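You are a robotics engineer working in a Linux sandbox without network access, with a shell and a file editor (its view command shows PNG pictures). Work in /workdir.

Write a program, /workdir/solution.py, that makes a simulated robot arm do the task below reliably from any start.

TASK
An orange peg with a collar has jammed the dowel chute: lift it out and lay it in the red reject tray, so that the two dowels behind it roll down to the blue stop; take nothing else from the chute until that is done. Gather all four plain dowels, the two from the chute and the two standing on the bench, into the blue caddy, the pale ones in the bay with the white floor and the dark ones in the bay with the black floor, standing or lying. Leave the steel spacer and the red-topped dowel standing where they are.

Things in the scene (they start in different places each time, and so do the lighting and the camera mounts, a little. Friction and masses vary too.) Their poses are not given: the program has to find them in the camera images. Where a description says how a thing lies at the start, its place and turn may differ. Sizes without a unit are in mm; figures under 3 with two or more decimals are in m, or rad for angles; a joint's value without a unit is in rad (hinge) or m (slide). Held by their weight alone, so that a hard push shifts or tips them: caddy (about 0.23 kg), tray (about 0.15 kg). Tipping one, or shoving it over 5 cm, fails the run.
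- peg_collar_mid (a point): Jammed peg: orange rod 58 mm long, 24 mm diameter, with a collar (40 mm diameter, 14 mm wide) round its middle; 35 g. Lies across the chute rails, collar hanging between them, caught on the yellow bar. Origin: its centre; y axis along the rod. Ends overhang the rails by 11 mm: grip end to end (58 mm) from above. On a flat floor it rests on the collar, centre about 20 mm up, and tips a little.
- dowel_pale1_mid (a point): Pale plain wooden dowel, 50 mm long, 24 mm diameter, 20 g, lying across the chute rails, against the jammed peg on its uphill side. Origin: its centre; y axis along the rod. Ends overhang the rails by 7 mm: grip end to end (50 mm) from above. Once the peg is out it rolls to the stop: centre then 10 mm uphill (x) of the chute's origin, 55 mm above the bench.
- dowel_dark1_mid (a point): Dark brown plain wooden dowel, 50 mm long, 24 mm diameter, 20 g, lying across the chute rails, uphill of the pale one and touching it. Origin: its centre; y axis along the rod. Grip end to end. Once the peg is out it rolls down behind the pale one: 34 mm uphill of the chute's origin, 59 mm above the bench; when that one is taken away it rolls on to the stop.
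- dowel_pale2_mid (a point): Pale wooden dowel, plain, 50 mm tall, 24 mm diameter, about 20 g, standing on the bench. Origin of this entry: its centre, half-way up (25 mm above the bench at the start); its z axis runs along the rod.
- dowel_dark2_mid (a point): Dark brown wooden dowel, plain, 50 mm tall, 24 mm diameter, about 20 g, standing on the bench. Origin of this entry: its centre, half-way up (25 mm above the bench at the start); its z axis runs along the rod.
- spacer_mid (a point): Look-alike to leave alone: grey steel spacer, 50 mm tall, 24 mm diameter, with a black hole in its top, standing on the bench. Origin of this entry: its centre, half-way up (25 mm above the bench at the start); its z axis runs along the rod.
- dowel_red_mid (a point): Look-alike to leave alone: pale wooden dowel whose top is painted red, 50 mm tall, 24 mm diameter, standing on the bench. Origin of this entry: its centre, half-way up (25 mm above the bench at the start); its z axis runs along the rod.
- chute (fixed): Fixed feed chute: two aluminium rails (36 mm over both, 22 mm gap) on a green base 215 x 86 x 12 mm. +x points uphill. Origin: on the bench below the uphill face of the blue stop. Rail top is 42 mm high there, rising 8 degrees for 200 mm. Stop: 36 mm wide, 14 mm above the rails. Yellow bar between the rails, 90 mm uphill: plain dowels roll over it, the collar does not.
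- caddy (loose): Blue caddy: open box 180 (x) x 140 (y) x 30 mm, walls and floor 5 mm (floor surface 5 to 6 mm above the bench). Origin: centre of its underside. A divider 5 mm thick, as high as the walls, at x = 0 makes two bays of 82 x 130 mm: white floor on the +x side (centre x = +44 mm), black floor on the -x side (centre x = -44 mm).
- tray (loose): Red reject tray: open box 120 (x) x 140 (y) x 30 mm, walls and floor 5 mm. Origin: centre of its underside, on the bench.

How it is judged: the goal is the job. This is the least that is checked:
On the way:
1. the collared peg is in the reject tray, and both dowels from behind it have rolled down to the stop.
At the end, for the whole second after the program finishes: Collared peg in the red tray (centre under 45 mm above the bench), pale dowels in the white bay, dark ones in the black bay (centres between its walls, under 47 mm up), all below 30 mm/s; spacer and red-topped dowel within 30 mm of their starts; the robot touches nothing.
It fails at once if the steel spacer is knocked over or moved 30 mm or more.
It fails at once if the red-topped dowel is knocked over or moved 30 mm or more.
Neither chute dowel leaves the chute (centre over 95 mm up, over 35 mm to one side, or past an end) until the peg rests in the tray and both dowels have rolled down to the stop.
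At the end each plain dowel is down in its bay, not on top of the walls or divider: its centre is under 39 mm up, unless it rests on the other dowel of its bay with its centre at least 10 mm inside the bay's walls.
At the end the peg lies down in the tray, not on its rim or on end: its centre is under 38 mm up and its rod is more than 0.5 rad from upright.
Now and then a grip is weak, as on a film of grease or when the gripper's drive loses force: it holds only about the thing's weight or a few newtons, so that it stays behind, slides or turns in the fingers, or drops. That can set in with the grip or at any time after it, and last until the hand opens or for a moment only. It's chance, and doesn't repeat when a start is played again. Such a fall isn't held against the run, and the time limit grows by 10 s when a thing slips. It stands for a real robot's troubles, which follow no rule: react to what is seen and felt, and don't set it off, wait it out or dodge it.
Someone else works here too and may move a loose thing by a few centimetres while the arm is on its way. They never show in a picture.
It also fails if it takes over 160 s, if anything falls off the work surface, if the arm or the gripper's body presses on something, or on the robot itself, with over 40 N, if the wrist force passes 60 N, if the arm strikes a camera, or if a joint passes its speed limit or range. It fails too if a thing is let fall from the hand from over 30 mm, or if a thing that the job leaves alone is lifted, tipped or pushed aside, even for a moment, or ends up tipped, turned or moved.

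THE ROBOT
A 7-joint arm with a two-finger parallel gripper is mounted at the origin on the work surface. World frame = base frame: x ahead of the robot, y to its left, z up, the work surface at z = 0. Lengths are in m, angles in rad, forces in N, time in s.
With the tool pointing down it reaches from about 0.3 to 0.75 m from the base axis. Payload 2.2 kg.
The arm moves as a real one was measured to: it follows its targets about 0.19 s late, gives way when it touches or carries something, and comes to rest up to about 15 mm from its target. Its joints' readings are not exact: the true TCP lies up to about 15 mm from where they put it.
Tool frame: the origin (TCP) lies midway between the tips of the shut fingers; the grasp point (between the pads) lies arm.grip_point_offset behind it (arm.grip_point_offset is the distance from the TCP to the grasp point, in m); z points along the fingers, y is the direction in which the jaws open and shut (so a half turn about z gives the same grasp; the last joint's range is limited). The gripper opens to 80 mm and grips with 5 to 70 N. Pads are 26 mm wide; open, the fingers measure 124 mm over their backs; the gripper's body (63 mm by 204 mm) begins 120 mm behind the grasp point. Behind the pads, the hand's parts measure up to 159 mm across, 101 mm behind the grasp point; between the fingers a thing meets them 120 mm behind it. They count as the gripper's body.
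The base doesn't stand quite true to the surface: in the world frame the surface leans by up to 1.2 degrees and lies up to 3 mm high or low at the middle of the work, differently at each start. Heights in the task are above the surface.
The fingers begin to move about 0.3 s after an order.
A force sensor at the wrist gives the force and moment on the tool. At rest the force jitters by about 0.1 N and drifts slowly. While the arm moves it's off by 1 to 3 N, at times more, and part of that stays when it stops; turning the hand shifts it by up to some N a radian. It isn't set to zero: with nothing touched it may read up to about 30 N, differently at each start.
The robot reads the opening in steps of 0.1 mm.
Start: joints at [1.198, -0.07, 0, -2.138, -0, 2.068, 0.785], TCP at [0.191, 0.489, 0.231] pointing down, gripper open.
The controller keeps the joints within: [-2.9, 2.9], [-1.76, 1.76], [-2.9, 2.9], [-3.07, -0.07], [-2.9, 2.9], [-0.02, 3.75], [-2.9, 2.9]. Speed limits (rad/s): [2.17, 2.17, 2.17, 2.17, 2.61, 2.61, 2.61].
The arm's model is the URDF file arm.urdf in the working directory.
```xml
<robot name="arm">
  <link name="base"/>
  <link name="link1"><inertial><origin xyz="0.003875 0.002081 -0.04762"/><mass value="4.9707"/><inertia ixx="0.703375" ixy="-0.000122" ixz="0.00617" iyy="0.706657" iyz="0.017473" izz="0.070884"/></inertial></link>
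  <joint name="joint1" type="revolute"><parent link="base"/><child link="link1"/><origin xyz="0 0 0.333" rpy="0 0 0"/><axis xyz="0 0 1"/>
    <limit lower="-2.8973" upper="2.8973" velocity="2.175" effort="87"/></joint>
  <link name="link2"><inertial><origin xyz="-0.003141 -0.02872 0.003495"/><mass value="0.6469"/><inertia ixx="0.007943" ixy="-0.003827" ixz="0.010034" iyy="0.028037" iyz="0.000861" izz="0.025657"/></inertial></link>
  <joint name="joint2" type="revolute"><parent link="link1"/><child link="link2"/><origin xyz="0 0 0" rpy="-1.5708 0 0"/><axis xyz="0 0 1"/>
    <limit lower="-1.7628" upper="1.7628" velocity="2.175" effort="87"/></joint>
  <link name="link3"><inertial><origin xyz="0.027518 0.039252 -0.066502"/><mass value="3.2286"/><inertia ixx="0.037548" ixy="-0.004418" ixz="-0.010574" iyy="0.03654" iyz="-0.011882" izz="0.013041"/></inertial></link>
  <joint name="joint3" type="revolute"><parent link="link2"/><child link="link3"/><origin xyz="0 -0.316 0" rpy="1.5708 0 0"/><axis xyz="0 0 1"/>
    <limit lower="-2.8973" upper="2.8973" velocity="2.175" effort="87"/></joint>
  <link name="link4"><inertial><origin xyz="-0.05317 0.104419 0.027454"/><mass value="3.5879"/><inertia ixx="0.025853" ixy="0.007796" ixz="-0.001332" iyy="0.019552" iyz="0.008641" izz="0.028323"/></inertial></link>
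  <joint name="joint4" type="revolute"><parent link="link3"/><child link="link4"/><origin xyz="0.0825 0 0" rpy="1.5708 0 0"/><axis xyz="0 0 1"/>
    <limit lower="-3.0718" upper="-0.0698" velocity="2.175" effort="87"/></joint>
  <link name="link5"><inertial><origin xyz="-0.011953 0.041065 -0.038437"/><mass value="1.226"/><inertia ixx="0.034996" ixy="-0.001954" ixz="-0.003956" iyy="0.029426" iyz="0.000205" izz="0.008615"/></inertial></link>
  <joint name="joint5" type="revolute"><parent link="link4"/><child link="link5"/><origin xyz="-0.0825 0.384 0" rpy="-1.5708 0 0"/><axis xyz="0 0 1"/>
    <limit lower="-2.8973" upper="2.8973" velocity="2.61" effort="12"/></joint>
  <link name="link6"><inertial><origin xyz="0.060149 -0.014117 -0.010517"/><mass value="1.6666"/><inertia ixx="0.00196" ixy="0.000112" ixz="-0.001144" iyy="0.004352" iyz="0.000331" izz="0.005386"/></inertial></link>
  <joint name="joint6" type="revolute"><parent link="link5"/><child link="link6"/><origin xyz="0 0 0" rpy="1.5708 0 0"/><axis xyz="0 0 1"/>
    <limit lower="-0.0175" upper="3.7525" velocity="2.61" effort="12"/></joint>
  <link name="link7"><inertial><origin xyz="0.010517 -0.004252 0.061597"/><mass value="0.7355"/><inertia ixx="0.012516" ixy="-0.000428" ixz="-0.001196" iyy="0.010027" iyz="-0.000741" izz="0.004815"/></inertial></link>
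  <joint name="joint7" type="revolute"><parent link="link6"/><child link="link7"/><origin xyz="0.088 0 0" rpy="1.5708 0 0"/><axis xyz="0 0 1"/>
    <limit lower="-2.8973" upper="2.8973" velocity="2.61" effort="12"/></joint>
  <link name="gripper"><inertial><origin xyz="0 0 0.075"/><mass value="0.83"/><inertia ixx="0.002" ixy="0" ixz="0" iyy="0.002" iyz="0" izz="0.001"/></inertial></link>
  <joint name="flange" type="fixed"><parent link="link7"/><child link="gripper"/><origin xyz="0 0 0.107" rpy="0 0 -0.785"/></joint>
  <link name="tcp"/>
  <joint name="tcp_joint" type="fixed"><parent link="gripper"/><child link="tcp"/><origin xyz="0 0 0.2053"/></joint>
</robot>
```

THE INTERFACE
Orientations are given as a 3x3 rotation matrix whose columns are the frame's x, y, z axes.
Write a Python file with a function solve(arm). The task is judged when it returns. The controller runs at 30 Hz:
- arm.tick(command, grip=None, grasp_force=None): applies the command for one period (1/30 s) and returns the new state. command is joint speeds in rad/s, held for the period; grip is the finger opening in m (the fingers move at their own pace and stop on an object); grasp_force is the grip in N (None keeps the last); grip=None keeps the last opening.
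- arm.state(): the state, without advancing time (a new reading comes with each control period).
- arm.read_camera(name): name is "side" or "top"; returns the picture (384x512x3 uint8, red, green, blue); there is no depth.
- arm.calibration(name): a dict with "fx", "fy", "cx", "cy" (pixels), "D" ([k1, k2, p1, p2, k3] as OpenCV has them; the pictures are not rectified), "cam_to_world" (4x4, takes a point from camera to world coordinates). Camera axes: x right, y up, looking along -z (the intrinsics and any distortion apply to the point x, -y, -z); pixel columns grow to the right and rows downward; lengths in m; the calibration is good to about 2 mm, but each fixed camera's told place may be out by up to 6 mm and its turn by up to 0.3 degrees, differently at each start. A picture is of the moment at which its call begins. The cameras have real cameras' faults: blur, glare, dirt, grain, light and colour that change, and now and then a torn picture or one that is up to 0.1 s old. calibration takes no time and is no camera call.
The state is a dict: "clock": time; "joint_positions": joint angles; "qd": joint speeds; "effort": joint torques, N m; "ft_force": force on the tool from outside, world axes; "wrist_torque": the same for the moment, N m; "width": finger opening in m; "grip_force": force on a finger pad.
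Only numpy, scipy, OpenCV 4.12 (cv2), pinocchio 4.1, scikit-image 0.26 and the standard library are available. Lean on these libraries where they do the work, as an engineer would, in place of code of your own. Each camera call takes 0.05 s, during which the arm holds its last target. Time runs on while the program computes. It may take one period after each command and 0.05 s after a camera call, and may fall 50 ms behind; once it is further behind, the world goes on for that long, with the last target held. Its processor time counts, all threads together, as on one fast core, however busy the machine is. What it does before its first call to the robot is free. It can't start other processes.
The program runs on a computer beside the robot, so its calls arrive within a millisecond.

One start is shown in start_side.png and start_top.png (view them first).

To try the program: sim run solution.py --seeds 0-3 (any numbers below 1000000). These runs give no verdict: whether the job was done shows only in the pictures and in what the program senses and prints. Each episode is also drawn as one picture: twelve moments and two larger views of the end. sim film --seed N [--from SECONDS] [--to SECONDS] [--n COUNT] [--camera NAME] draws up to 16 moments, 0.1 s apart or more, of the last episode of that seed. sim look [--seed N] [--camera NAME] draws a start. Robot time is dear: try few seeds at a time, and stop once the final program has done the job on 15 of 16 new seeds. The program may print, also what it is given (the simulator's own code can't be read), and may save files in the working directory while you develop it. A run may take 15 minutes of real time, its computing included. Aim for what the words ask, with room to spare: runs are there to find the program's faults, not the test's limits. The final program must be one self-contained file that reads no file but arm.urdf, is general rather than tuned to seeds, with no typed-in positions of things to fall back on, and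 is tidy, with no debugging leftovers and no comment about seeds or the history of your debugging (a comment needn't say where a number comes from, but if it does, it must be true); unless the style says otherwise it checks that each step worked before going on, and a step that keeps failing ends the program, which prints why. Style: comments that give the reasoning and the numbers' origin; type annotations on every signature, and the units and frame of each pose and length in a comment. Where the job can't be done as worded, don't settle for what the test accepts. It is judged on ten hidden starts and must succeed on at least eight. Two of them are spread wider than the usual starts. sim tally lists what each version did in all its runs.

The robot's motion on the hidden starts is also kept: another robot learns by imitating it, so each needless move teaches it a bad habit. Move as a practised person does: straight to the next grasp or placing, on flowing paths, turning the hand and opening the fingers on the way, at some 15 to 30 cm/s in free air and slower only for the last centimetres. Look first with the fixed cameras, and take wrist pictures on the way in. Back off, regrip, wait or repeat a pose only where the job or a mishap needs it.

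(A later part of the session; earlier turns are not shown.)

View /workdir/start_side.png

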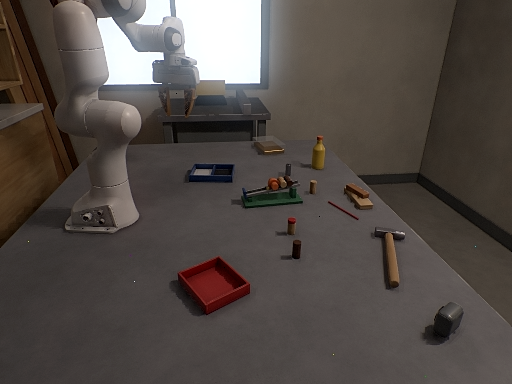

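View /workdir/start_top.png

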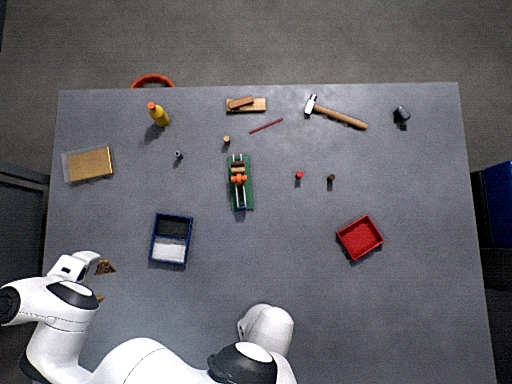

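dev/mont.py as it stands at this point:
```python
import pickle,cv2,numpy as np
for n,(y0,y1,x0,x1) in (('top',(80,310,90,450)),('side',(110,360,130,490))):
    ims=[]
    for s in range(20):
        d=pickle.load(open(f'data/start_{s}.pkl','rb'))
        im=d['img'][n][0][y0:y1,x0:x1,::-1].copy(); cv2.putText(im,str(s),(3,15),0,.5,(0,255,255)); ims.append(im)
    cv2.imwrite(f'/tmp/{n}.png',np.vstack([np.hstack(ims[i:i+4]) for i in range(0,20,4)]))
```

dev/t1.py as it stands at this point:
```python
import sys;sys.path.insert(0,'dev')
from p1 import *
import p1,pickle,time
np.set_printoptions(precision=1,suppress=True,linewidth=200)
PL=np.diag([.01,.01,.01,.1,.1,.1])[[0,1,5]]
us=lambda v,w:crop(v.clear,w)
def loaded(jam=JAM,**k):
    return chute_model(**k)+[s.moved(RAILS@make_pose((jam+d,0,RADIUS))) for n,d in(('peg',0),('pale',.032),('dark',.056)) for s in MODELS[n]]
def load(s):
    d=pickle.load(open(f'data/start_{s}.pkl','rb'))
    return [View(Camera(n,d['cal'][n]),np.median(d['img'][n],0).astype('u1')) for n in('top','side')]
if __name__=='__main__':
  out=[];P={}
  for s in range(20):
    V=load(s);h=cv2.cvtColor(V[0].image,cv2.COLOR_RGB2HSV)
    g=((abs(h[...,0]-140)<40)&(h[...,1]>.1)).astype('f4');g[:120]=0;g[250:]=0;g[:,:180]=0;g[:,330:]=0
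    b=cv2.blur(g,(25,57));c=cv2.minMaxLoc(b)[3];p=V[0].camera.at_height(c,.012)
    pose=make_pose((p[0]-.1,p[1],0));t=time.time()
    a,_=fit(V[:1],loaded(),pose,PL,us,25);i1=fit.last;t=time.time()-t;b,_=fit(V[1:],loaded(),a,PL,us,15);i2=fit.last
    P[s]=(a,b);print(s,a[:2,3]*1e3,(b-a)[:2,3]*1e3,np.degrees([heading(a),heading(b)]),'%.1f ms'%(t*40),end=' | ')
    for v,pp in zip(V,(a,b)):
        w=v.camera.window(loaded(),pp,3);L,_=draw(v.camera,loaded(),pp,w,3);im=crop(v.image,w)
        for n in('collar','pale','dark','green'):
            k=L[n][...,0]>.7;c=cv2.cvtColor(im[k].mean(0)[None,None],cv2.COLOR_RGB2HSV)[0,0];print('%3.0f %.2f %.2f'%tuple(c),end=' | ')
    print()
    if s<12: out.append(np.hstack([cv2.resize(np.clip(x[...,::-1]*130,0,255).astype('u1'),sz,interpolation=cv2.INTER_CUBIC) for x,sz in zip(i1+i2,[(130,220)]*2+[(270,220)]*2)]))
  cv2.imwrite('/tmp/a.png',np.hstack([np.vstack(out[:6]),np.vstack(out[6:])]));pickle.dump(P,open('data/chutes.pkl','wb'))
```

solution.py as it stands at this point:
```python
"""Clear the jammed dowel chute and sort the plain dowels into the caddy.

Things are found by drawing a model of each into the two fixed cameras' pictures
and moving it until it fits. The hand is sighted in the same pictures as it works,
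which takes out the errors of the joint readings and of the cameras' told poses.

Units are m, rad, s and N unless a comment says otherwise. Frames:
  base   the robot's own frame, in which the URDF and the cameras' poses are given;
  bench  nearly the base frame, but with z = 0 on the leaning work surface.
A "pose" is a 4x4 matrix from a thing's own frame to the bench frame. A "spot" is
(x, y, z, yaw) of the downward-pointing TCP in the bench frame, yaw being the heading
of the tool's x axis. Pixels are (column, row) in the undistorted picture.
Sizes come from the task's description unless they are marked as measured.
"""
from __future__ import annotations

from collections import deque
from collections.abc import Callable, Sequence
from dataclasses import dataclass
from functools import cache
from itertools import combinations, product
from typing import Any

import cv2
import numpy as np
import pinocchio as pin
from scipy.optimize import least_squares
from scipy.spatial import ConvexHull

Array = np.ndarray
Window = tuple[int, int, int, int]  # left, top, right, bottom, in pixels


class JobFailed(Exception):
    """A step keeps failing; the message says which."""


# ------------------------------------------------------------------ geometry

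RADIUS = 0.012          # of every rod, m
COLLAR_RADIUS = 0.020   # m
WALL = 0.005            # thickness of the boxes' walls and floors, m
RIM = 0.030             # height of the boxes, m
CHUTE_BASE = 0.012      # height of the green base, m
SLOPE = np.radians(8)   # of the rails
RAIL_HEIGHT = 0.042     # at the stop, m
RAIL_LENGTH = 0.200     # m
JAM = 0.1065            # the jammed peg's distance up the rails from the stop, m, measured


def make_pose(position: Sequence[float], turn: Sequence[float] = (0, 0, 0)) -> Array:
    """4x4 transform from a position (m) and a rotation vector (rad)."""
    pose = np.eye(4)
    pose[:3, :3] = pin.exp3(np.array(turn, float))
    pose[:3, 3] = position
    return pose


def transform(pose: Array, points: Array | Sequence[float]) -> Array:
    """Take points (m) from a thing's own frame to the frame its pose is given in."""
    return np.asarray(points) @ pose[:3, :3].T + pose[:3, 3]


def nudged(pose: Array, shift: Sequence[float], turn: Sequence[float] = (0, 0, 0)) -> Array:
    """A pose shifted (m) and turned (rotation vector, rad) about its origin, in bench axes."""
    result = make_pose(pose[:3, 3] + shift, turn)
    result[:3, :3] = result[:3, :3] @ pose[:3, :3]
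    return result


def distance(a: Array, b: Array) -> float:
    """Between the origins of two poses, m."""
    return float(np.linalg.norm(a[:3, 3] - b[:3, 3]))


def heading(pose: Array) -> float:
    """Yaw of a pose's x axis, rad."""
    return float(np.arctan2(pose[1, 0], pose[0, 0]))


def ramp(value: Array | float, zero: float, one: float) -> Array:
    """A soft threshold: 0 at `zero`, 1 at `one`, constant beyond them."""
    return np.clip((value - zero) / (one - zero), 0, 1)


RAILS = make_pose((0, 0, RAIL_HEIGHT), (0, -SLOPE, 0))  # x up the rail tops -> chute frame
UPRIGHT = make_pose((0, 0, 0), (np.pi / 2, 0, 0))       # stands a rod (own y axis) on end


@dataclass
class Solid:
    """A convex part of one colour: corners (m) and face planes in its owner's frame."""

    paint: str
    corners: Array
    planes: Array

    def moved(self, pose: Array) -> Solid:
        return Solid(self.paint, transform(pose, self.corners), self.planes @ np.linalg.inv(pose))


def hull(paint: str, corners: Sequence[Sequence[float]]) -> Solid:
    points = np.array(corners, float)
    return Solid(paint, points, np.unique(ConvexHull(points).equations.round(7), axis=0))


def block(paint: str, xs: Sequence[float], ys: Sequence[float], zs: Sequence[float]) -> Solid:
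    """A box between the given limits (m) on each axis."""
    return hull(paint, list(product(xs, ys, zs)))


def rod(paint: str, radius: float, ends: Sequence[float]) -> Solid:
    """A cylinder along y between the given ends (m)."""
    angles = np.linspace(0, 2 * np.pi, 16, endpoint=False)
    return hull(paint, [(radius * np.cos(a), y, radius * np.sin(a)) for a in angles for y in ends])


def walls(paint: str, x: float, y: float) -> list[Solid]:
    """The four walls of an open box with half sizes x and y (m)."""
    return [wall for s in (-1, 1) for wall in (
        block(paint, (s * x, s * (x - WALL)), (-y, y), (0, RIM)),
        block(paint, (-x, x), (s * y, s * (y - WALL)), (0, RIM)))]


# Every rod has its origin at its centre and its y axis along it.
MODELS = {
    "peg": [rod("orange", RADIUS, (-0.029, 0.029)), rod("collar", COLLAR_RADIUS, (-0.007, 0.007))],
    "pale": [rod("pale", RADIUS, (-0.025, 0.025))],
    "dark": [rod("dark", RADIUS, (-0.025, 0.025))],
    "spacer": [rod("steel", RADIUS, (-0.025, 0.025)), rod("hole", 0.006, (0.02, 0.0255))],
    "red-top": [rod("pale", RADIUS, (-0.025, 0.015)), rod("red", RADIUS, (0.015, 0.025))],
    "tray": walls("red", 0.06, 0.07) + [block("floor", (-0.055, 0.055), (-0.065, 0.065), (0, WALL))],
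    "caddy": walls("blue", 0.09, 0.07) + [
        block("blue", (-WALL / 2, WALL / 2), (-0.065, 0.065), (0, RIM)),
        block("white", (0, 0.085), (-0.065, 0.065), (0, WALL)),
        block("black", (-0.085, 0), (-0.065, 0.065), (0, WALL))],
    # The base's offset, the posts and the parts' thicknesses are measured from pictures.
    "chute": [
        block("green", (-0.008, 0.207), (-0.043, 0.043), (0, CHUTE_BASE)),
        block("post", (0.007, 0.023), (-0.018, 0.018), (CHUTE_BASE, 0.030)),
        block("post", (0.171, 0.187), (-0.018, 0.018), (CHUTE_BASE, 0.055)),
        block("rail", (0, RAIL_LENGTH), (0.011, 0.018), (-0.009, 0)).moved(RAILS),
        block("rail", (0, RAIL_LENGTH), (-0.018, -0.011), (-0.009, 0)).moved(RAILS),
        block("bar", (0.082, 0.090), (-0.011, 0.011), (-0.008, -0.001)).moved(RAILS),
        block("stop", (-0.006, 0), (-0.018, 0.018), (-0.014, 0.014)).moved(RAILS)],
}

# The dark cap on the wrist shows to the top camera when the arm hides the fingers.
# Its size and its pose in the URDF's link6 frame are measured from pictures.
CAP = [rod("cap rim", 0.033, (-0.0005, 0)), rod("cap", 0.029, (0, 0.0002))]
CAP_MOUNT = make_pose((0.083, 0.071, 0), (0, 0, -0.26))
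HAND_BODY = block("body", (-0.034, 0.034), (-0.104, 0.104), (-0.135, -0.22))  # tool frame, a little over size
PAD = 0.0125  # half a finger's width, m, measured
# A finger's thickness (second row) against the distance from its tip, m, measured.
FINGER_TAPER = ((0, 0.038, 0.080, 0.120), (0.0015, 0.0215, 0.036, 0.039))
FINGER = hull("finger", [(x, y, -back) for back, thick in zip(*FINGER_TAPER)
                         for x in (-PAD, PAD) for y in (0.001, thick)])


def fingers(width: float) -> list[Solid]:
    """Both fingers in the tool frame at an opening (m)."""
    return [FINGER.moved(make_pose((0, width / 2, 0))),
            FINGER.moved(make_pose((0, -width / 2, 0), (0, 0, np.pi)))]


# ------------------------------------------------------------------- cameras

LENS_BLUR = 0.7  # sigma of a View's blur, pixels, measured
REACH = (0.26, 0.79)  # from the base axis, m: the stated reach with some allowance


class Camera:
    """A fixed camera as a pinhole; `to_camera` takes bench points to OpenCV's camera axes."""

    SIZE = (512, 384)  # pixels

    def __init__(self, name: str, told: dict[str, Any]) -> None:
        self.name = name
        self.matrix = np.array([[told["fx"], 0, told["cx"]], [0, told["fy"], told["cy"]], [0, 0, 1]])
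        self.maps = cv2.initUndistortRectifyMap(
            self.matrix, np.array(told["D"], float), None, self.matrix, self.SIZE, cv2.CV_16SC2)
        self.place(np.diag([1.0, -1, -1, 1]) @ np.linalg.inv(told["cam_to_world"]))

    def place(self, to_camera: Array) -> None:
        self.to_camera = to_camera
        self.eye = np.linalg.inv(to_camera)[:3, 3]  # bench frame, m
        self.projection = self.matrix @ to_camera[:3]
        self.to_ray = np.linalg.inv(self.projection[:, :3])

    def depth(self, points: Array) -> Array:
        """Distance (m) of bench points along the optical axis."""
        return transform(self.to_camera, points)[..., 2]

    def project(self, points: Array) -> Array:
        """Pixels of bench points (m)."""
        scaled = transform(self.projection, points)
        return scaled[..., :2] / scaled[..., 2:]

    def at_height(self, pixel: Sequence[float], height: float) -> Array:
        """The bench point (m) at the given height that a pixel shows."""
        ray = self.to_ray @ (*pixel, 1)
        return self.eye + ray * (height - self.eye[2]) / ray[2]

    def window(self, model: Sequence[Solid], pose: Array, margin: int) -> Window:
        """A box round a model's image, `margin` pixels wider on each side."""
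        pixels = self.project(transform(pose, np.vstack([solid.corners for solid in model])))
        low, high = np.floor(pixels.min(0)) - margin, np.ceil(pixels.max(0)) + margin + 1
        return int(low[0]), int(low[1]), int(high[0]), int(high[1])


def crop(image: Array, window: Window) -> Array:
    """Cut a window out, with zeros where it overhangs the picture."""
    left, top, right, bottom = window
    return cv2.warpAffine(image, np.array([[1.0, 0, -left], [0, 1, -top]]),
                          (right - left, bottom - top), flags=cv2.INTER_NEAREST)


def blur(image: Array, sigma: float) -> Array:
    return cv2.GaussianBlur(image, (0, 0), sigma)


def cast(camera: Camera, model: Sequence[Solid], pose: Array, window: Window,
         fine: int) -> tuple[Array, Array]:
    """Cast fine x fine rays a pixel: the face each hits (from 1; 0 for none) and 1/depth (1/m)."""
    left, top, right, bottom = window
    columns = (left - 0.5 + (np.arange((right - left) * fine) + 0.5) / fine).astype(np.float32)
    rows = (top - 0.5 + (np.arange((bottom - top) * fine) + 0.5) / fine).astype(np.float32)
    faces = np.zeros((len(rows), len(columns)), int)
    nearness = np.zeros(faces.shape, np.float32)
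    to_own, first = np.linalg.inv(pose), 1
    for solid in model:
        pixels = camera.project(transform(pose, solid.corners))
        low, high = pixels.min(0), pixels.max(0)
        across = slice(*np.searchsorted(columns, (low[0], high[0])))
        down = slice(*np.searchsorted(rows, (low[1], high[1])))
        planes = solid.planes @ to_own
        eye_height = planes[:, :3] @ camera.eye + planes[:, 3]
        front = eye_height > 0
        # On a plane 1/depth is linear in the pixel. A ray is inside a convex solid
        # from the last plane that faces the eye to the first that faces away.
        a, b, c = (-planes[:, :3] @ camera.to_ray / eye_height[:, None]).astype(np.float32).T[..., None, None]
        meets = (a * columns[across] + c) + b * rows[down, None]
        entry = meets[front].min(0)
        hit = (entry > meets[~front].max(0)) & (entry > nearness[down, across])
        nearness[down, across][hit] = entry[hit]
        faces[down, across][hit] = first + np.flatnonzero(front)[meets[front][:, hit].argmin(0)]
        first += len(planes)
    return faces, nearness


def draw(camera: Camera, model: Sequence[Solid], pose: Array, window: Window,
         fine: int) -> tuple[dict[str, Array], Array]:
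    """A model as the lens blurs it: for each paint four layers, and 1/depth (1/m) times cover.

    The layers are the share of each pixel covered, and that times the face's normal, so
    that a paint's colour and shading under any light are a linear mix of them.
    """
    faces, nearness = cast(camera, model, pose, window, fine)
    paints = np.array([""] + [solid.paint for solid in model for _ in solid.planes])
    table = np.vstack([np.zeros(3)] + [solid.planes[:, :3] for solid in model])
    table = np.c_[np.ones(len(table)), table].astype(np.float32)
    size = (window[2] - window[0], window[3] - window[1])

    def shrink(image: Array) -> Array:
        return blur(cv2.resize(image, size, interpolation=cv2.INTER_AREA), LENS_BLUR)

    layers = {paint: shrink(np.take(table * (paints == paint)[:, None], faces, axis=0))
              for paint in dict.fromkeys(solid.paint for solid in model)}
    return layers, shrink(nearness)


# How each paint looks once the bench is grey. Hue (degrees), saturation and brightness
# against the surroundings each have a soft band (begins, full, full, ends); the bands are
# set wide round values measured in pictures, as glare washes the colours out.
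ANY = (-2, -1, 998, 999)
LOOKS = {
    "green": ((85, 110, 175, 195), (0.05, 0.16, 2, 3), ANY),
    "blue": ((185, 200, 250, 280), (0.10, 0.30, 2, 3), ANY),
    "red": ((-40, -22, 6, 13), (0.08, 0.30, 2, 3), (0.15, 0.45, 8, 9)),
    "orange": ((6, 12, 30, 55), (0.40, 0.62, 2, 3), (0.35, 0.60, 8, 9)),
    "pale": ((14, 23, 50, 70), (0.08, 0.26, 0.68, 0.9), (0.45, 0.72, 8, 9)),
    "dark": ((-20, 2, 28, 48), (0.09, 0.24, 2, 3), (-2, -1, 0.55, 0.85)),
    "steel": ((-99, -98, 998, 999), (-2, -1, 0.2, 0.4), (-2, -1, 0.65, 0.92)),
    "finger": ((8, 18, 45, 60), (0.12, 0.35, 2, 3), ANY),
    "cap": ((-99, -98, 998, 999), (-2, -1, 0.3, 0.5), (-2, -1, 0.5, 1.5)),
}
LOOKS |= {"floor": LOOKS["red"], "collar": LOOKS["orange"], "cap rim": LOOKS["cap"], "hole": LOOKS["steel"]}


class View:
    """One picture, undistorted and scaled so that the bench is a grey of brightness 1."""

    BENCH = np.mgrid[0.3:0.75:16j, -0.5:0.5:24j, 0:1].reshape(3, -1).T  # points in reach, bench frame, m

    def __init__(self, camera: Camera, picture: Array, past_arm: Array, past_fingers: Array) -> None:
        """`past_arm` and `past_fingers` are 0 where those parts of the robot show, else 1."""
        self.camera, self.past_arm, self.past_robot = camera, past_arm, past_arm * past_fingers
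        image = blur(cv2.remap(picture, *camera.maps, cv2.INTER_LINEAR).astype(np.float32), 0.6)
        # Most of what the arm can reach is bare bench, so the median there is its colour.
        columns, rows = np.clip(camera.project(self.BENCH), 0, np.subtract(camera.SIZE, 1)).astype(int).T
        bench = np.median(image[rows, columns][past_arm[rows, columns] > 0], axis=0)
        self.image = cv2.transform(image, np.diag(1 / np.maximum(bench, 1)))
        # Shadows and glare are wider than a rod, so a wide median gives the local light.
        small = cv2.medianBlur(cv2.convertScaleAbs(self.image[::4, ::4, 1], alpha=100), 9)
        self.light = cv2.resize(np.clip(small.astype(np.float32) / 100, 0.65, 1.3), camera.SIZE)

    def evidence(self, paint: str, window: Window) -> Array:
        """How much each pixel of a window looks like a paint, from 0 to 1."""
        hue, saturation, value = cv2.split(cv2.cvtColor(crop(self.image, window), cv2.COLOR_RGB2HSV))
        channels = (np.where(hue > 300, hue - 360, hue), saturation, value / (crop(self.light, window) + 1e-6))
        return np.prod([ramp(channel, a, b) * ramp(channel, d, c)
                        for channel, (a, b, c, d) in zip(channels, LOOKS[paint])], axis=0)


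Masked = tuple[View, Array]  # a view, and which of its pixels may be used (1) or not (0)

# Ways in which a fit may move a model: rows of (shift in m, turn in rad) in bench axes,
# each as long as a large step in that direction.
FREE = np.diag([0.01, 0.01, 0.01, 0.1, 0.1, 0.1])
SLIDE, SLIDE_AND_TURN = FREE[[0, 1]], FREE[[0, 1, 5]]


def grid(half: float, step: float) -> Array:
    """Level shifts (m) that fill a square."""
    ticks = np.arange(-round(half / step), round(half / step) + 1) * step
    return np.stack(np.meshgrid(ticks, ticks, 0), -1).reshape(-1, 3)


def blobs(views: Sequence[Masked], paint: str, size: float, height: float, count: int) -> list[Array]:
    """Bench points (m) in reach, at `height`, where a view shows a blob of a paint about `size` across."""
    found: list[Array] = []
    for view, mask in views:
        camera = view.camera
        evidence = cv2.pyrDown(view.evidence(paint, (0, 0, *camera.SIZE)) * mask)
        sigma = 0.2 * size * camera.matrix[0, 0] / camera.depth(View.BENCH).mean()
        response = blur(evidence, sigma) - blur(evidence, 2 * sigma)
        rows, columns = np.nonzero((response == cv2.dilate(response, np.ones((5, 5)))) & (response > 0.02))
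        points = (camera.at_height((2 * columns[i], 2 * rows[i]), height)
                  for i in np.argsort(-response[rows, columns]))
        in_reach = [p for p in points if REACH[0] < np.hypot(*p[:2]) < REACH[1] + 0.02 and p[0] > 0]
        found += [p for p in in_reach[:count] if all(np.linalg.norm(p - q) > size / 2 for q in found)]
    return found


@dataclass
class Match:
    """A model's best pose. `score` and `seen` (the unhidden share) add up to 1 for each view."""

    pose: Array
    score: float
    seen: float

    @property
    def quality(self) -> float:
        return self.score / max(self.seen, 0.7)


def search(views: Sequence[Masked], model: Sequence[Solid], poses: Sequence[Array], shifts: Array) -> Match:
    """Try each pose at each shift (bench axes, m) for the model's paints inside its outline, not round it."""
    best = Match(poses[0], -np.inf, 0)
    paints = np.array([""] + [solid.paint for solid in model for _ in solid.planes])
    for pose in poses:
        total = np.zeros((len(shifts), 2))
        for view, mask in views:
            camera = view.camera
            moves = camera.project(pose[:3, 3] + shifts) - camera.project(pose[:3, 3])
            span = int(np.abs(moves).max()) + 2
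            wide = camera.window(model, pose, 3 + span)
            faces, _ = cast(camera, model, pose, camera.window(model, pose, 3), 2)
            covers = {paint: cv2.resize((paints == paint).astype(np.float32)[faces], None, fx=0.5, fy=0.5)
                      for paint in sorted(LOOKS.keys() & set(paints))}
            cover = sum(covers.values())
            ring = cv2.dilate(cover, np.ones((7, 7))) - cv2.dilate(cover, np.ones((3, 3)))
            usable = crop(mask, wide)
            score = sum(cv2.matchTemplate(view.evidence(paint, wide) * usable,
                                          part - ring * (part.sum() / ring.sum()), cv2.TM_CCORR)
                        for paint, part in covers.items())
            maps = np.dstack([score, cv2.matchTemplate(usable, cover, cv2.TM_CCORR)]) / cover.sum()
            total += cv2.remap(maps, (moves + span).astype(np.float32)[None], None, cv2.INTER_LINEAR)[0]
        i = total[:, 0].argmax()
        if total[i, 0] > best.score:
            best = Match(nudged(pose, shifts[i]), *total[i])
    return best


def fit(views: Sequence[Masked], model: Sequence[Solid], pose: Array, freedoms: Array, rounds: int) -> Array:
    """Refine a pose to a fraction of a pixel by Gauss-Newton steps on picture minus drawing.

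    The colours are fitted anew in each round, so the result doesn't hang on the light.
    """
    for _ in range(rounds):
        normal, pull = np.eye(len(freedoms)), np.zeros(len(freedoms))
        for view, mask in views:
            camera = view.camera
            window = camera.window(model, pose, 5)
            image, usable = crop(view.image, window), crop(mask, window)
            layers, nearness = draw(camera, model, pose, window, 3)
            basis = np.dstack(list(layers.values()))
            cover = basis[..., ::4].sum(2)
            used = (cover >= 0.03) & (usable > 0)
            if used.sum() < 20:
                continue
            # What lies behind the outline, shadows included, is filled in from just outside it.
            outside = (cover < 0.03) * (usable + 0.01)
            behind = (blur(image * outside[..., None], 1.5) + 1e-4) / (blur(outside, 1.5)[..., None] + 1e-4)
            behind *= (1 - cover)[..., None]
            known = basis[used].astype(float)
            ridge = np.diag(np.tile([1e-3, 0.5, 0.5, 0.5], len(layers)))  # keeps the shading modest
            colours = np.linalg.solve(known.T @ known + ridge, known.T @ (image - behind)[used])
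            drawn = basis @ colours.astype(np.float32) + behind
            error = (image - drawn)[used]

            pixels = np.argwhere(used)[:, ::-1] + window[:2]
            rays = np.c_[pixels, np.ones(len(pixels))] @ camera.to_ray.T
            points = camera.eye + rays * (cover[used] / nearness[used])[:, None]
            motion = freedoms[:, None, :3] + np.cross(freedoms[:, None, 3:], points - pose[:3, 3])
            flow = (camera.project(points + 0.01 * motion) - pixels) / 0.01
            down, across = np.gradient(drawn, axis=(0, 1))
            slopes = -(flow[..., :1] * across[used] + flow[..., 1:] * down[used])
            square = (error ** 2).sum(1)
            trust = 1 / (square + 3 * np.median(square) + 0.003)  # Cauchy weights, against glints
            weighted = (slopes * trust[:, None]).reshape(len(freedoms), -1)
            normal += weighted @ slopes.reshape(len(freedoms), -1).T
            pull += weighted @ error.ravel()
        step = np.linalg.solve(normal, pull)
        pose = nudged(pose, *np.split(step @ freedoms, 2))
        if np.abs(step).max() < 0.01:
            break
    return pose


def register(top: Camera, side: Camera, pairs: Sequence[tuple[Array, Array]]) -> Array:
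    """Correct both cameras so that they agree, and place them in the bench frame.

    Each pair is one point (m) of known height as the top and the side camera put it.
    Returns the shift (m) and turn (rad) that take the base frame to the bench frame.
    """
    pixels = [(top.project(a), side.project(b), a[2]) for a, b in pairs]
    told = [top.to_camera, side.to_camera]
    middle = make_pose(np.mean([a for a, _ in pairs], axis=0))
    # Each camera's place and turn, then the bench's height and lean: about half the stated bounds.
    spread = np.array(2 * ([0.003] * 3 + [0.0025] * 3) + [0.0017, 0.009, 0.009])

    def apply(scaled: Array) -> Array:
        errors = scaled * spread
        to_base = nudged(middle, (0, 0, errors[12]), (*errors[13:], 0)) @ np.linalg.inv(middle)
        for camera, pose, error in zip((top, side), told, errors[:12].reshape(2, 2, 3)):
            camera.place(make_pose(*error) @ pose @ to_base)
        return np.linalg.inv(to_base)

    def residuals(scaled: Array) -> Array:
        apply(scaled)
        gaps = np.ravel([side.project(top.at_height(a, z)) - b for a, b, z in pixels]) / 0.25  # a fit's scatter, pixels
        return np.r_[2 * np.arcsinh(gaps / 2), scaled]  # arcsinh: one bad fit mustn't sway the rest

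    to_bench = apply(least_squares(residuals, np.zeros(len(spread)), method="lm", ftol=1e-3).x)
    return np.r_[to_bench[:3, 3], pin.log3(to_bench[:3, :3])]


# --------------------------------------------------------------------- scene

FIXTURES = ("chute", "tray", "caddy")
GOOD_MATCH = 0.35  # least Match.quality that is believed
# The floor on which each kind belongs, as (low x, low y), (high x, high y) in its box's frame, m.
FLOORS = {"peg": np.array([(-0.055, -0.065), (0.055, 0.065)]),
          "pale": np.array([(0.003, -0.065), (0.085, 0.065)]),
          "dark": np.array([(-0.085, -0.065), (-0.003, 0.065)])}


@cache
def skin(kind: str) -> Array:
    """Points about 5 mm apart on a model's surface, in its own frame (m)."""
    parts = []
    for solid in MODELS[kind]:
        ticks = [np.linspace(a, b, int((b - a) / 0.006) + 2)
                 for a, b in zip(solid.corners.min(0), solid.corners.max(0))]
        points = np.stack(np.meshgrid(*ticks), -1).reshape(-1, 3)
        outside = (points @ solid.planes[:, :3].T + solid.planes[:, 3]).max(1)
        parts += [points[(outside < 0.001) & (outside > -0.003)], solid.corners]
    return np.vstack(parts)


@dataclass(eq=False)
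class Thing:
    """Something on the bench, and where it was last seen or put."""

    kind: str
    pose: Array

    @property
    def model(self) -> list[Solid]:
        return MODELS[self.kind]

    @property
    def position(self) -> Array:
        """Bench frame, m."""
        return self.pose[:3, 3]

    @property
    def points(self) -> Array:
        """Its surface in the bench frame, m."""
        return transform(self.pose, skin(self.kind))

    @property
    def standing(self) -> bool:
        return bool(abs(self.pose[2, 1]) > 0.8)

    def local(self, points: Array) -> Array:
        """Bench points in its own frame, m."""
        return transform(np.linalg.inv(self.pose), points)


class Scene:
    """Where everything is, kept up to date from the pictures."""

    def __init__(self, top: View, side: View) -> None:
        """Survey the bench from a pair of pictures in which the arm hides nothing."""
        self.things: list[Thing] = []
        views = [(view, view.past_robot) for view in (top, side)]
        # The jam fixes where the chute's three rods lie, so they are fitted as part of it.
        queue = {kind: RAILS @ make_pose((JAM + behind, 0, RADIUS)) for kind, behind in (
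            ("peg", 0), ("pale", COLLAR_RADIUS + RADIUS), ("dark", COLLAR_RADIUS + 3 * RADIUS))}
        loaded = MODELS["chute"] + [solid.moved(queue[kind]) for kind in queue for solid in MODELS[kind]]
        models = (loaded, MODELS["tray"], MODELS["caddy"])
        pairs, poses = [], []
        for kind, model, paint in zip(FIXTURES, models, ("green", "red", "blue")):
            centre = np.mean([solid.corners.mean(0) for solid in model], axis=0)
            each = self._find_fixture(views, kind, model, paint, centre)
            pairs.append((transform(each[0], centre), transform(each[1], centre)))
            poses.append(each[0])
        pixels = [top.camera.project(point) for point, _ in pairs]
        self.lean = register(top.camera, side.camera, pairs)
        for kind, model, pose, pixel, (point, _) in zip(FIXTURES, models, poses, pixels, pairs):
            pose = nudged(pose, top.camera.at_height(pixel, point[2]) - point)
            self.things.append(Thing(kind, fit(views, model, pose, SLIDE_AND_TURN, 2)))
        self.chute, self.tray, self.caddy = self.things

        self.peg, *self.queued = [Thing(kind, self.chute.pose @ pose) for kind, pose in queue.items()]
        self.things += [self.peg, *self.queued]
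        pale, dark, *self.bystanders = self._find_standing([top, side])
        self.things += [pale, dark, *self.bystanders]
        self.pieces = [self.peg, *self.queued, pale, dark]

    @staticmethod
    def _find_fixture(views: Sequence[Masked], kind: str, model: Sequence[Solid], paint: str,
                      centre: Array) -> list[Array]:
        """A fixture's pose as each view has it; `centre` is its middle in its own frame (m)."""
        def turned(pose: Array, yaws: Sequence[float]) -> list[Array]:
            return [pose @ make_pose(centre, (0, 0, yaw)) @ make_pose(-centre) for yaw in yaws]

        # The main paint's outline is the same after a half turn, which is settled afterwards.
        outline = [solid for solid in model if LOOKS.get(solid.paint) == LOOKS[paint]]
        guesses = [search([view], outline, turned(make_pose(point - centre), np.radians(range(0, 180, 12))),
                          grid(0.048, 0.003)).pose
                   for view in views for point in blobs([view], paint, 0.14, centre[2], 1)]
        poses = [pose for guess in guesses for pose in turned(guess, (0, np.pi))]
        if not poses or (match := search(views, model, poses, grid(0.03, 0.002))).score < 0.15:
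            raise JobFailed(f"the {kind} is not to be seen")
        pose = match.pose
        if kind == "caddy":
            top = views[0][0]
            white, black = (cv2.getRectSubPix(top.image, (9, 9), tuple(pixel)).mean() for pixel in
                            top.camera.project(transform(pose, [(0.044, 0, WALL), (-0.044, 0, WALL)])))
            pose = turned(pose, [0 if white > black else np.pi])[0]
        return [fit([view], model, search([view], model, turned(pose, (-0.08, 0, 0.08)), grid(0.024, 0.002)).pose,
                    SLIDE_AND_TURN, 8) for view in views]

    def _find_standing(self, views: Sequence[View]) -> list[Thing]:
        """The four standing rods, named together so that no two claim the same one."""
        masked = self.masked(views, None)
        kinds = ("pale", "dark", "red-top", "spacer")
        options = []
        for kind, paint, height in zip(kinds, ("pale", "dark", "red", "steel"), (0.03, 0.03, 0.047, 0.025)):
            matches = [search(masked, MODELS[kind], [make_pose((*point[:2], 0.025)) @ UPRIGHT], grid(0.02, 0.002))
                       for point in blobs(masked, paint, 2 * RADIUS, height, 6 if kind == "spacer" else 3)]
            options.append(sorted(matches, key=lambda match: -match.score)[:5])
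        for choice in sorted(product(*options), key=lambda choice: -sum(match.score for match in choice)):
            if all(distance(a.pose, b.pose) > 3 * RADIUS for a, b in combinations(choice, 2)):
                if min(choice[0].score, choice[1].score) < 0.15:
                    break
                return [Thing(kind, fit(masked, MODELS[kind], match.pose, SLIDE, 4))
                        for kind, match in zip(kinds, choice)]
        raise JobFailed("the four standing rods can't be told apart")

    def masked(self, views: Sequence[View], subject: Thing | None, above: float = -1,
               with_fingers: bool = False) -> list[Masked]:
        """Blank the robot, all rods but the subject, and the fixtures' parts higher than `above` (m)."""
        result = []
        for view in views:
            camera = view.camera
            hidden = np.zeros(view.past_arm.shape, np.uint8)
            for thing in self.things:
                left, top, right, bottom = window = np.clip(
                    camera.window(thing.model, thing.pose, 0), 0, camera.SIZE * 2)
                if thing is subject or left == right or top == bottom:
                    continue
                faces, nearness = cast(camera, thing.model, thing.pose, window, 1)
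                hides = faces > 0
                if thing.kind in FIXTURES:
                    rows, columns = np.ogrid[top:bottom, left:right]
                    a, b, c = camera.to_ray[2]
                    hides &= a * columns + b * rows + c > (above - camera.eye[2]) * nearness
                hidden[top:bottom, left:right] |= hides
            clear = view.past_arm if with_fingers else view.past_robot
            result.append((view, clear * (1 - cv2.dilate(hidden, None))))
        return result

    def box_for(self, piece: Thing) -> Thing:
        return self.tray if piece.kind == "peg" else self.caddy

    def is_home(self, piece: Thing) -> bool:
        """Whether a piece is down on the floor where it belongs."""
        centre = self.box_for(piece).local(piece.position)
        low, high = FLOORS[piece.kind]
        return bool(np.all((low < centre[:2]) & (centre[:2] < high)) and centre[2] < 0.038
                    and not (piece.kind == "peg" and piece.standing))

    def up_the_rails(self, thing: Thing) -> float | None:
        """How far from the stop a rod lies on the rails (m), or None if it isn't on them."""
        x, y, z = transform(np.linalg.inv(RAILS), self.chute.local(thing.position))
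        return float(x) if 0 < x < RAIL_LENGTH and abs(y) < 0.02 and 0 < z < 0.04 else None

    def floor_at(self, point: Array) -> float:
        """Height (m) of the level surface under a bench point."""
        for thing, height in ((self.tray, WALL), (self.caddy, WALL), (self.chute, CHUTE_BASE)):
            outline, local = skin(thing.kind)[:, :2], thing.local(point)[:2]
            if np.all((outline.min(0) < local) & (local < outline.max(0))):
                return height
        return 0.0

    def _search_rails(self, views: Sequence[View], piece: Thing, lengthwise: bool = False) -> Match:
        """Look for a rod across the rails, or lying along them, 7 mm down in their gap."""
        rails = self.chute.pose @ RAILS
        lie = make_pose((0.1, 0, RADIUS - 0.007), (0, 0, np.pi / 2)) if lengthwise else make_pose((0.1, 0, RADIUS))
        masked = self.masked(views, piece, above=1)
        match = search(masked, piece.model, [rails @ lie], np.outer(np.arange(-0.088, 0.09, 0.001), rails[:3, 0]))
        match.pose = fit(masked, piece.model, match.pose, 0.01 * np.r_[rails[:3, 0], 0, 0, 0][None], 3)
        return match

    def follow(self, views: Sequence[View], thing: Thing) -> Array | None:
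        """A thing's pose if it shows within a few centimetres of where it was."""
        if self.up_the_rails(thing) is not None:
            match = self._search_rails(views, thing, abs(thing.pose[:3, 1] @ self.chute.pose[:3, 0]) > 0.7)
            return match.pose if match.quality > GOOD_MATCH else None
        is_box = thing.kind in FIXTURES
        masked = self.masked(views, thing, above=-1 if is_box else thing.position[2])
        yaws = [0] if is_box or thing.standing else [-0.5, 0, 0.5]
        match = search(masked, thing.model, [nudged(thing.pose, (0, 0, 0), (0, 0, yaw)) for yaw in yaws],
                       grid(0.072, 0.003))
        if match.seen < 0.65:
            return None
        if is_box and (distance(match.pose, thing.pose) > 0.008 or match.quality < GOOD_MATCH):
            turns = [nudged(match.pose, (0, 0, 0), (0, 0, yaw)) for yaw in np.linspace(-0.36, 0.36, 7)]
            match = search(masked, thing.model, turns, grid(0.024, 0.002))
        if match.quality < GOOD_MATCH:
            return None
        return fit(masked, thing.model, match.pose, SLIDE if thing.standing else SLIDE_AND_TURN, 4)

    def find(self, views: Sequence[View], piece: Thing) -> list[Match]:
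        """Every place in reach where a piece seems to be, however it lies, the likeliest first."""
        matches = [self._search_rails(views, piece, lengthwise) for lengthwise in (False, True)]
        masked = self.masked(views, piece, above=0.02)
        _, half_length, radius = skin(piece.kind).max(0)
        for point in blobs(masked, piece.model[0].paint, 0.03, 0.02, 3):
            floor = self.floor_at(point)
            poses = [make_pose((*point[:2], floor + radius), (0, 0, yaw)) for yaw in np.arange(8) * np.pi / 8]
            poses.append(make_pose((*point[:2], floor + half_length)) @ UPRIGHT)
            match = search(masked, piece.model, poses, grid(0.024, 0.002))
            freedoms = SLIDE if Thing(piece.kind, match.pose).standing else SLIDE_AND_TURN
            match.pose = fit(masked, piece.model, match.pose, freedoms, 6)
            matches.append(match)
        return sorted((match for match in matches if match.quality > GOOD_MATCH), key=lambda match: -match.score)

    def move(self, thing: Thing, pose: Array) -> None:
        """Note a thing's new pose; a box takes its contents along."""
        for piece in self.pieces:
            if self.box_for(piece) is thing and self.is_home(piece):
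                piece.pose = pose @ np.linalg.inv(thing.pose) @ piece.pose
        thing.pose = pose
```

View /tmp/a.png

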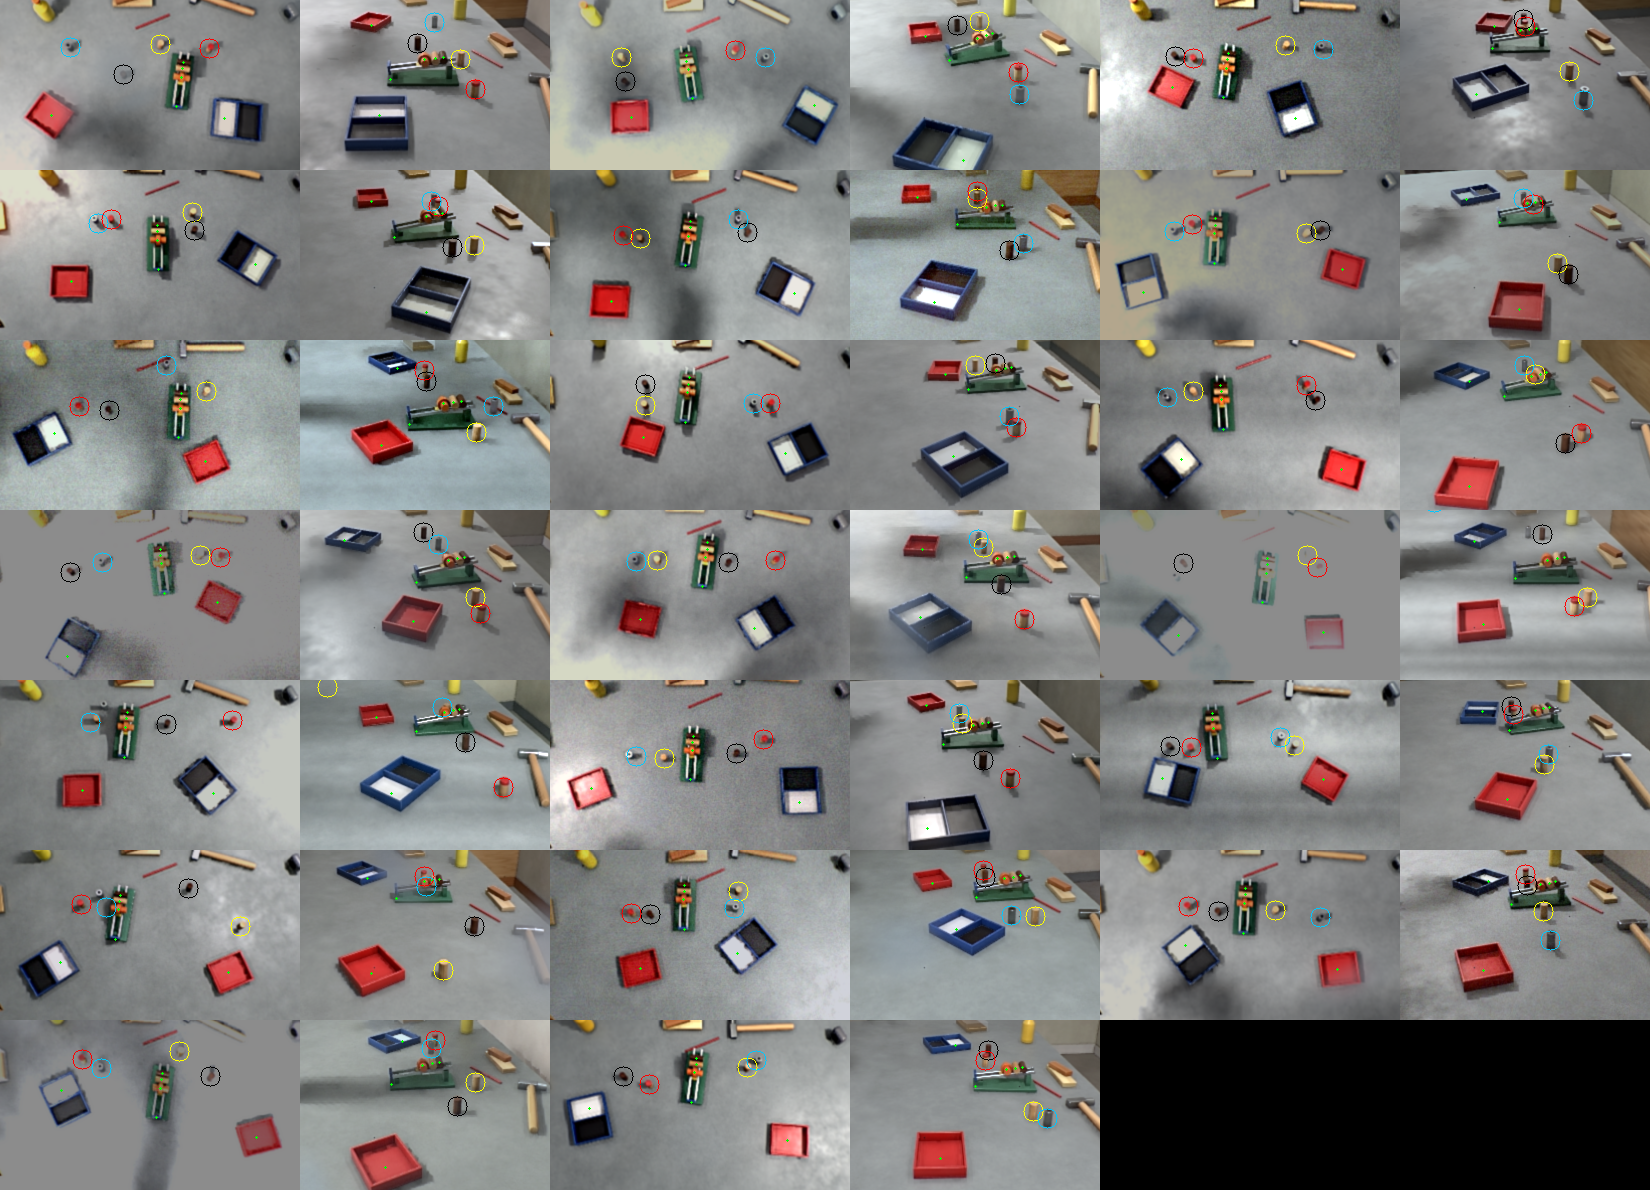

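```bash
cd /workdir; python3 - <<'E'
s=open('dev/b.py').read()
a=s.index('    def _find_standing');b=s.index('    def masked')
s=s[:a]+'''    def _find_dowels(self, views: Sequence[View]) -> list[Thing]:
        """The three standing dowels, named together so that no two names go to the same one."""
        masked = self.masked(views, None)
        kinds = ("pale", "dark", "red-top")
        options = [[search(masked, MODELS[kind], [stood_at(point)], grid(0.02, 0.002))
                    for point in blobs(masked, paint, 2 * RADIUS, height, 4)]
                   for kind, paint, height in zip(kinds, ("pale", "dark", "red"), (0.03, 0.03, 0.047))]
        for choice in sorted(product(*options), key=lambda choice: -sum(match.score for match in choice)):
            if (all(distance(a.pose, b.pose) > 2 * RADIUS for a, b in combinations(choice, 2))
                    and all(match.score > 0.1 for match in choice)):
                return [Thing(kind, fit(masked, MODELS[kind], match.pose, SLIDE, 4))
                        for kind, match in zip(kinds, choice)]
        raise JobFailed("the standing dowels can't be told apart")

    def _find_spacer(self, top: View, side: View) -> Thing:
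        """Grey on grey, the spacer looks like a shadow but for its hole: a spot with light all round it."""
        masked = self.masked([top, side], None)
        light = top.image[..., 1]
        ring = np.abs(np.hypot(*np.mgrid[-2:3, -2:3]) - 2.1) < 0.3  # the rim round the hole, pixels
        pits = np.maximum(cv2.erode(light, ring.astype(np.uint8)) - light, 0) * masked[0][1]
        pit_nearby = cv2.dilate(pits, np.ones((5, 5)))
        points = [point for point in peaks(top.camera, pits, 1, 0.05)[:4]] + blobs(masked, "steel", 2 * RADIUS, 0.025, 4)
        matches = [search(masked, MODELS["spacer"], [stood_at(point)], grid(0.006, 0.002)) for point in points]

        def merit(match: Match) -> float:
            hole = top.camera.project(match.pose[:3, 3] + (0, 0, 0.025))
            return match.score + 4 * cv2.getRectSubPix(pit_nearby, (1, 1), tuple(hole)).item()

        if not matches:
            raise JobFailed("the spacer is not to be seen")
        return Thing("spacer", max(matches, key=merit).pose)

'''.replace("[point for point in peaks(top.camera, pits, 1, 0.05)[:4]]","peaks(top.camera, pits, 1, 0.05)[:4]")+s[b:]
s=s.replace('''        pale, dark, *self.bystanders = self._find_standing([top, side])
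        self.things += [pale, dark, *self.bystanders]
''','''        pale, dark, red_top = self._find_dowels([top, side])
        self.things += [pale, dark, red_top]
        self.things.append(self._find_spacer(top, side))
''')
a=s.index('        rows, columns = np.nonzero((response');b=s.index('    return found')
s=s[:a]+'''        found += [point for point in peaks(camera, response, 2, height)[:count]
                  if all(np.linalg.norm(point - other) > size / 2 for other in found)]
'''+s[b:]
s=s.replace('def blobs(','''def peaks(camera: Camera, response: Array, scale: int, height: float) -> list[Array]:
    """Bench points (m) in reach, at `height`, at the peaks of a map of `scale` pixels a cell, highest first."""
    rows, columns = np.nonzero((response == cv2.dilate(response, np.ones((5, 5)))) & (response > 0.02))
    points = (camera.at_height((scale * columns[i], scale * rows[i]), height)
              for i in np.argsort(-response[rows, columns]))
    return [p for p in points if REACH[0] < np.hypot(*p[:2]) < REACH[1] + 0.02 and p[0] > 0]


def blobs(''')
s=s.replace('@cache\ndef skin','''def stood_at(point: Array) -> Array:
    """The pose of a 50 mm rod standing on the bench under a point (bench frame, m)."""
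    return make_pose((*point[:2], 0.025)) @ UPRIGHT


@cache
def skin''')
open('dev/b.py','w').write(s)
E
cat dev/a.py dev/b.py > solution.py
cat > dev/s2.py <<'E'
import sys;sys.path.insert(0,'.')
import pickle,numpy as np,cv2
from solution import *
one=np.ones((384,512),'f4');mt=one.copy();mt[245:,:125]=0;mt[295:]=0;ms=one.copy();ms[:,:150]=0;ms[:135]=0
for s in range(20):
    d=pickle.load(open(f'data/start_{s}.pkl','rb'))
    V=[View(Camera(n,d['cal'][n]),np.median(d['img'][n],0).astype('u1'),m,one) for n,m in(('top',mt),('side',ms))]
    sc=Scene(*V);print('%2d'%s,(V[0].camera.project(sc.things[-1].position)-(90,80)+(360*(s%4),230*(s//4))).round(),end=' ')
    for th in sc.things[6:8]:
        for v,m in sc.masked(V,th):
            w=v.camera.window(th.model,th.pose,3);L,_=draw(v.camera,th.model,th.pose,w,3);k=(L[th.kind][...,0]>.8)&(crop(m,w)>0)
            if k.sum()<5:print(' '*13,end=' | ');continue
            c=cv2.cvtColor(crop(v.image,w)[k].mean(0)[None,None],cv2.COLOR_RGB2HSV)[0,0];c[2]/=crop(v.light,w)[k].mean();print('%3.0f %.2f %.2f'%tuple(c),end=' | ')
    print()
E
OPENBLAS_NUM_THREADS=1 python3 dev/s2.py
```

```text
 0 [90. 77.]  31 0.42 1.25 |  28 0.44 0.72 | 229 0.02 0.79 |  14 0.61 0.20 | 
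 1 [595.  88.]  46 0.34 1.31 |  37 0.38 0.87 | 357 0.20 0.40 |  21 0.43 0.28 | 
 2 [961.  78.]  33 0.51 1.48 |  29 0.46 0.63 |  16 0.49 0.32 |   6 0.40 0.28 | 
 3 [1196.   80.]  42 0.39 1.12 |  33 0.51 0.55 |  12 0.53 0.39 |  14 0.46 0.22 | 
 4 [207. 309.]  30 0.56 1.33 |  35 0.76 0.62 |  16 0.48 0.53 |  23 0.60 0.42 | 
 5 [455. 321.]  40 0.29 1.28 |  36 0.35 0.70 |   9 0.37 0.44 |  16 0.53 0.29 | 
 6 [906. 284.]  38 0.36 1.32 |  35 0.47 0.85 |  14 0.49 0.34 |  22 0.71 0.21 | 
 7 [1303.  324.]  39 0.42 0.93 |  31 0.41 0.73 |  15 0.45 0.28 |  16 0.49 0.32 | 
 8 [ 88. 548.]  29 0.48 1.75 |               |   8 0.71 0.28 |  19 0.47 0.49 | 
 9 [483. 542.]  44 0.10 0.98 |  27 0.40 0.95 |   7 0.34 0.49 |  11 0.37 0.26 | 
10 [826. 541.]  45 0.34 1.24 |  32 0.40 0.82 |   8 0.49 0.43 | 351 0.13 0.35 | 
11 [1176.  557.]  49 0.02 0.99 |  29 0.39 1.24 |  11 0.14 0.82 |  17 0.33 0.55 | 
12 [125. 747.]  29 0.49 1.15 |  30 0.36 1.26 |  13 0.44 0.35 |  23 0.40 0.45 | 
13 [462. 796.]  28 0.49 1.30 |  38 0.47 0.51 |  12 0.59 0.44 |  17 0.53 0.26 | 
14 [920. 777.]  46 0.16 0.85 |  33 0.38 0.76 |  15 0.30 0.41 |  16 0.41 0.35 | 
15 [1200.  765.]  35 0.35 0.71 |  32 0.42 0.90 |  13 0.62 0.25 |  16 0.57 0.37 | 
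16 [ 203. 1008.]  37 0.39 0.98 |  33 0.42 0.97 |  13 0.76 0.38 |  21 0.64 0.49 | 
17 [ 601. 1017.]  36 0.39 1.36 |  32 0.55 0.74 |  15 0.51 0.50 |  10 0.72 0.18 | 
18 [842. 999.]  41 0.15 1.01 |  35 0.35 1.03 |  11 0.29 0.73 |  16 0.27 0.53 | 
19 [1306.  990.]  30 0.47 1.13 |  30 0.41 1.14 |  10 0.65 0.37 |  14 0.58 0.49 |
```

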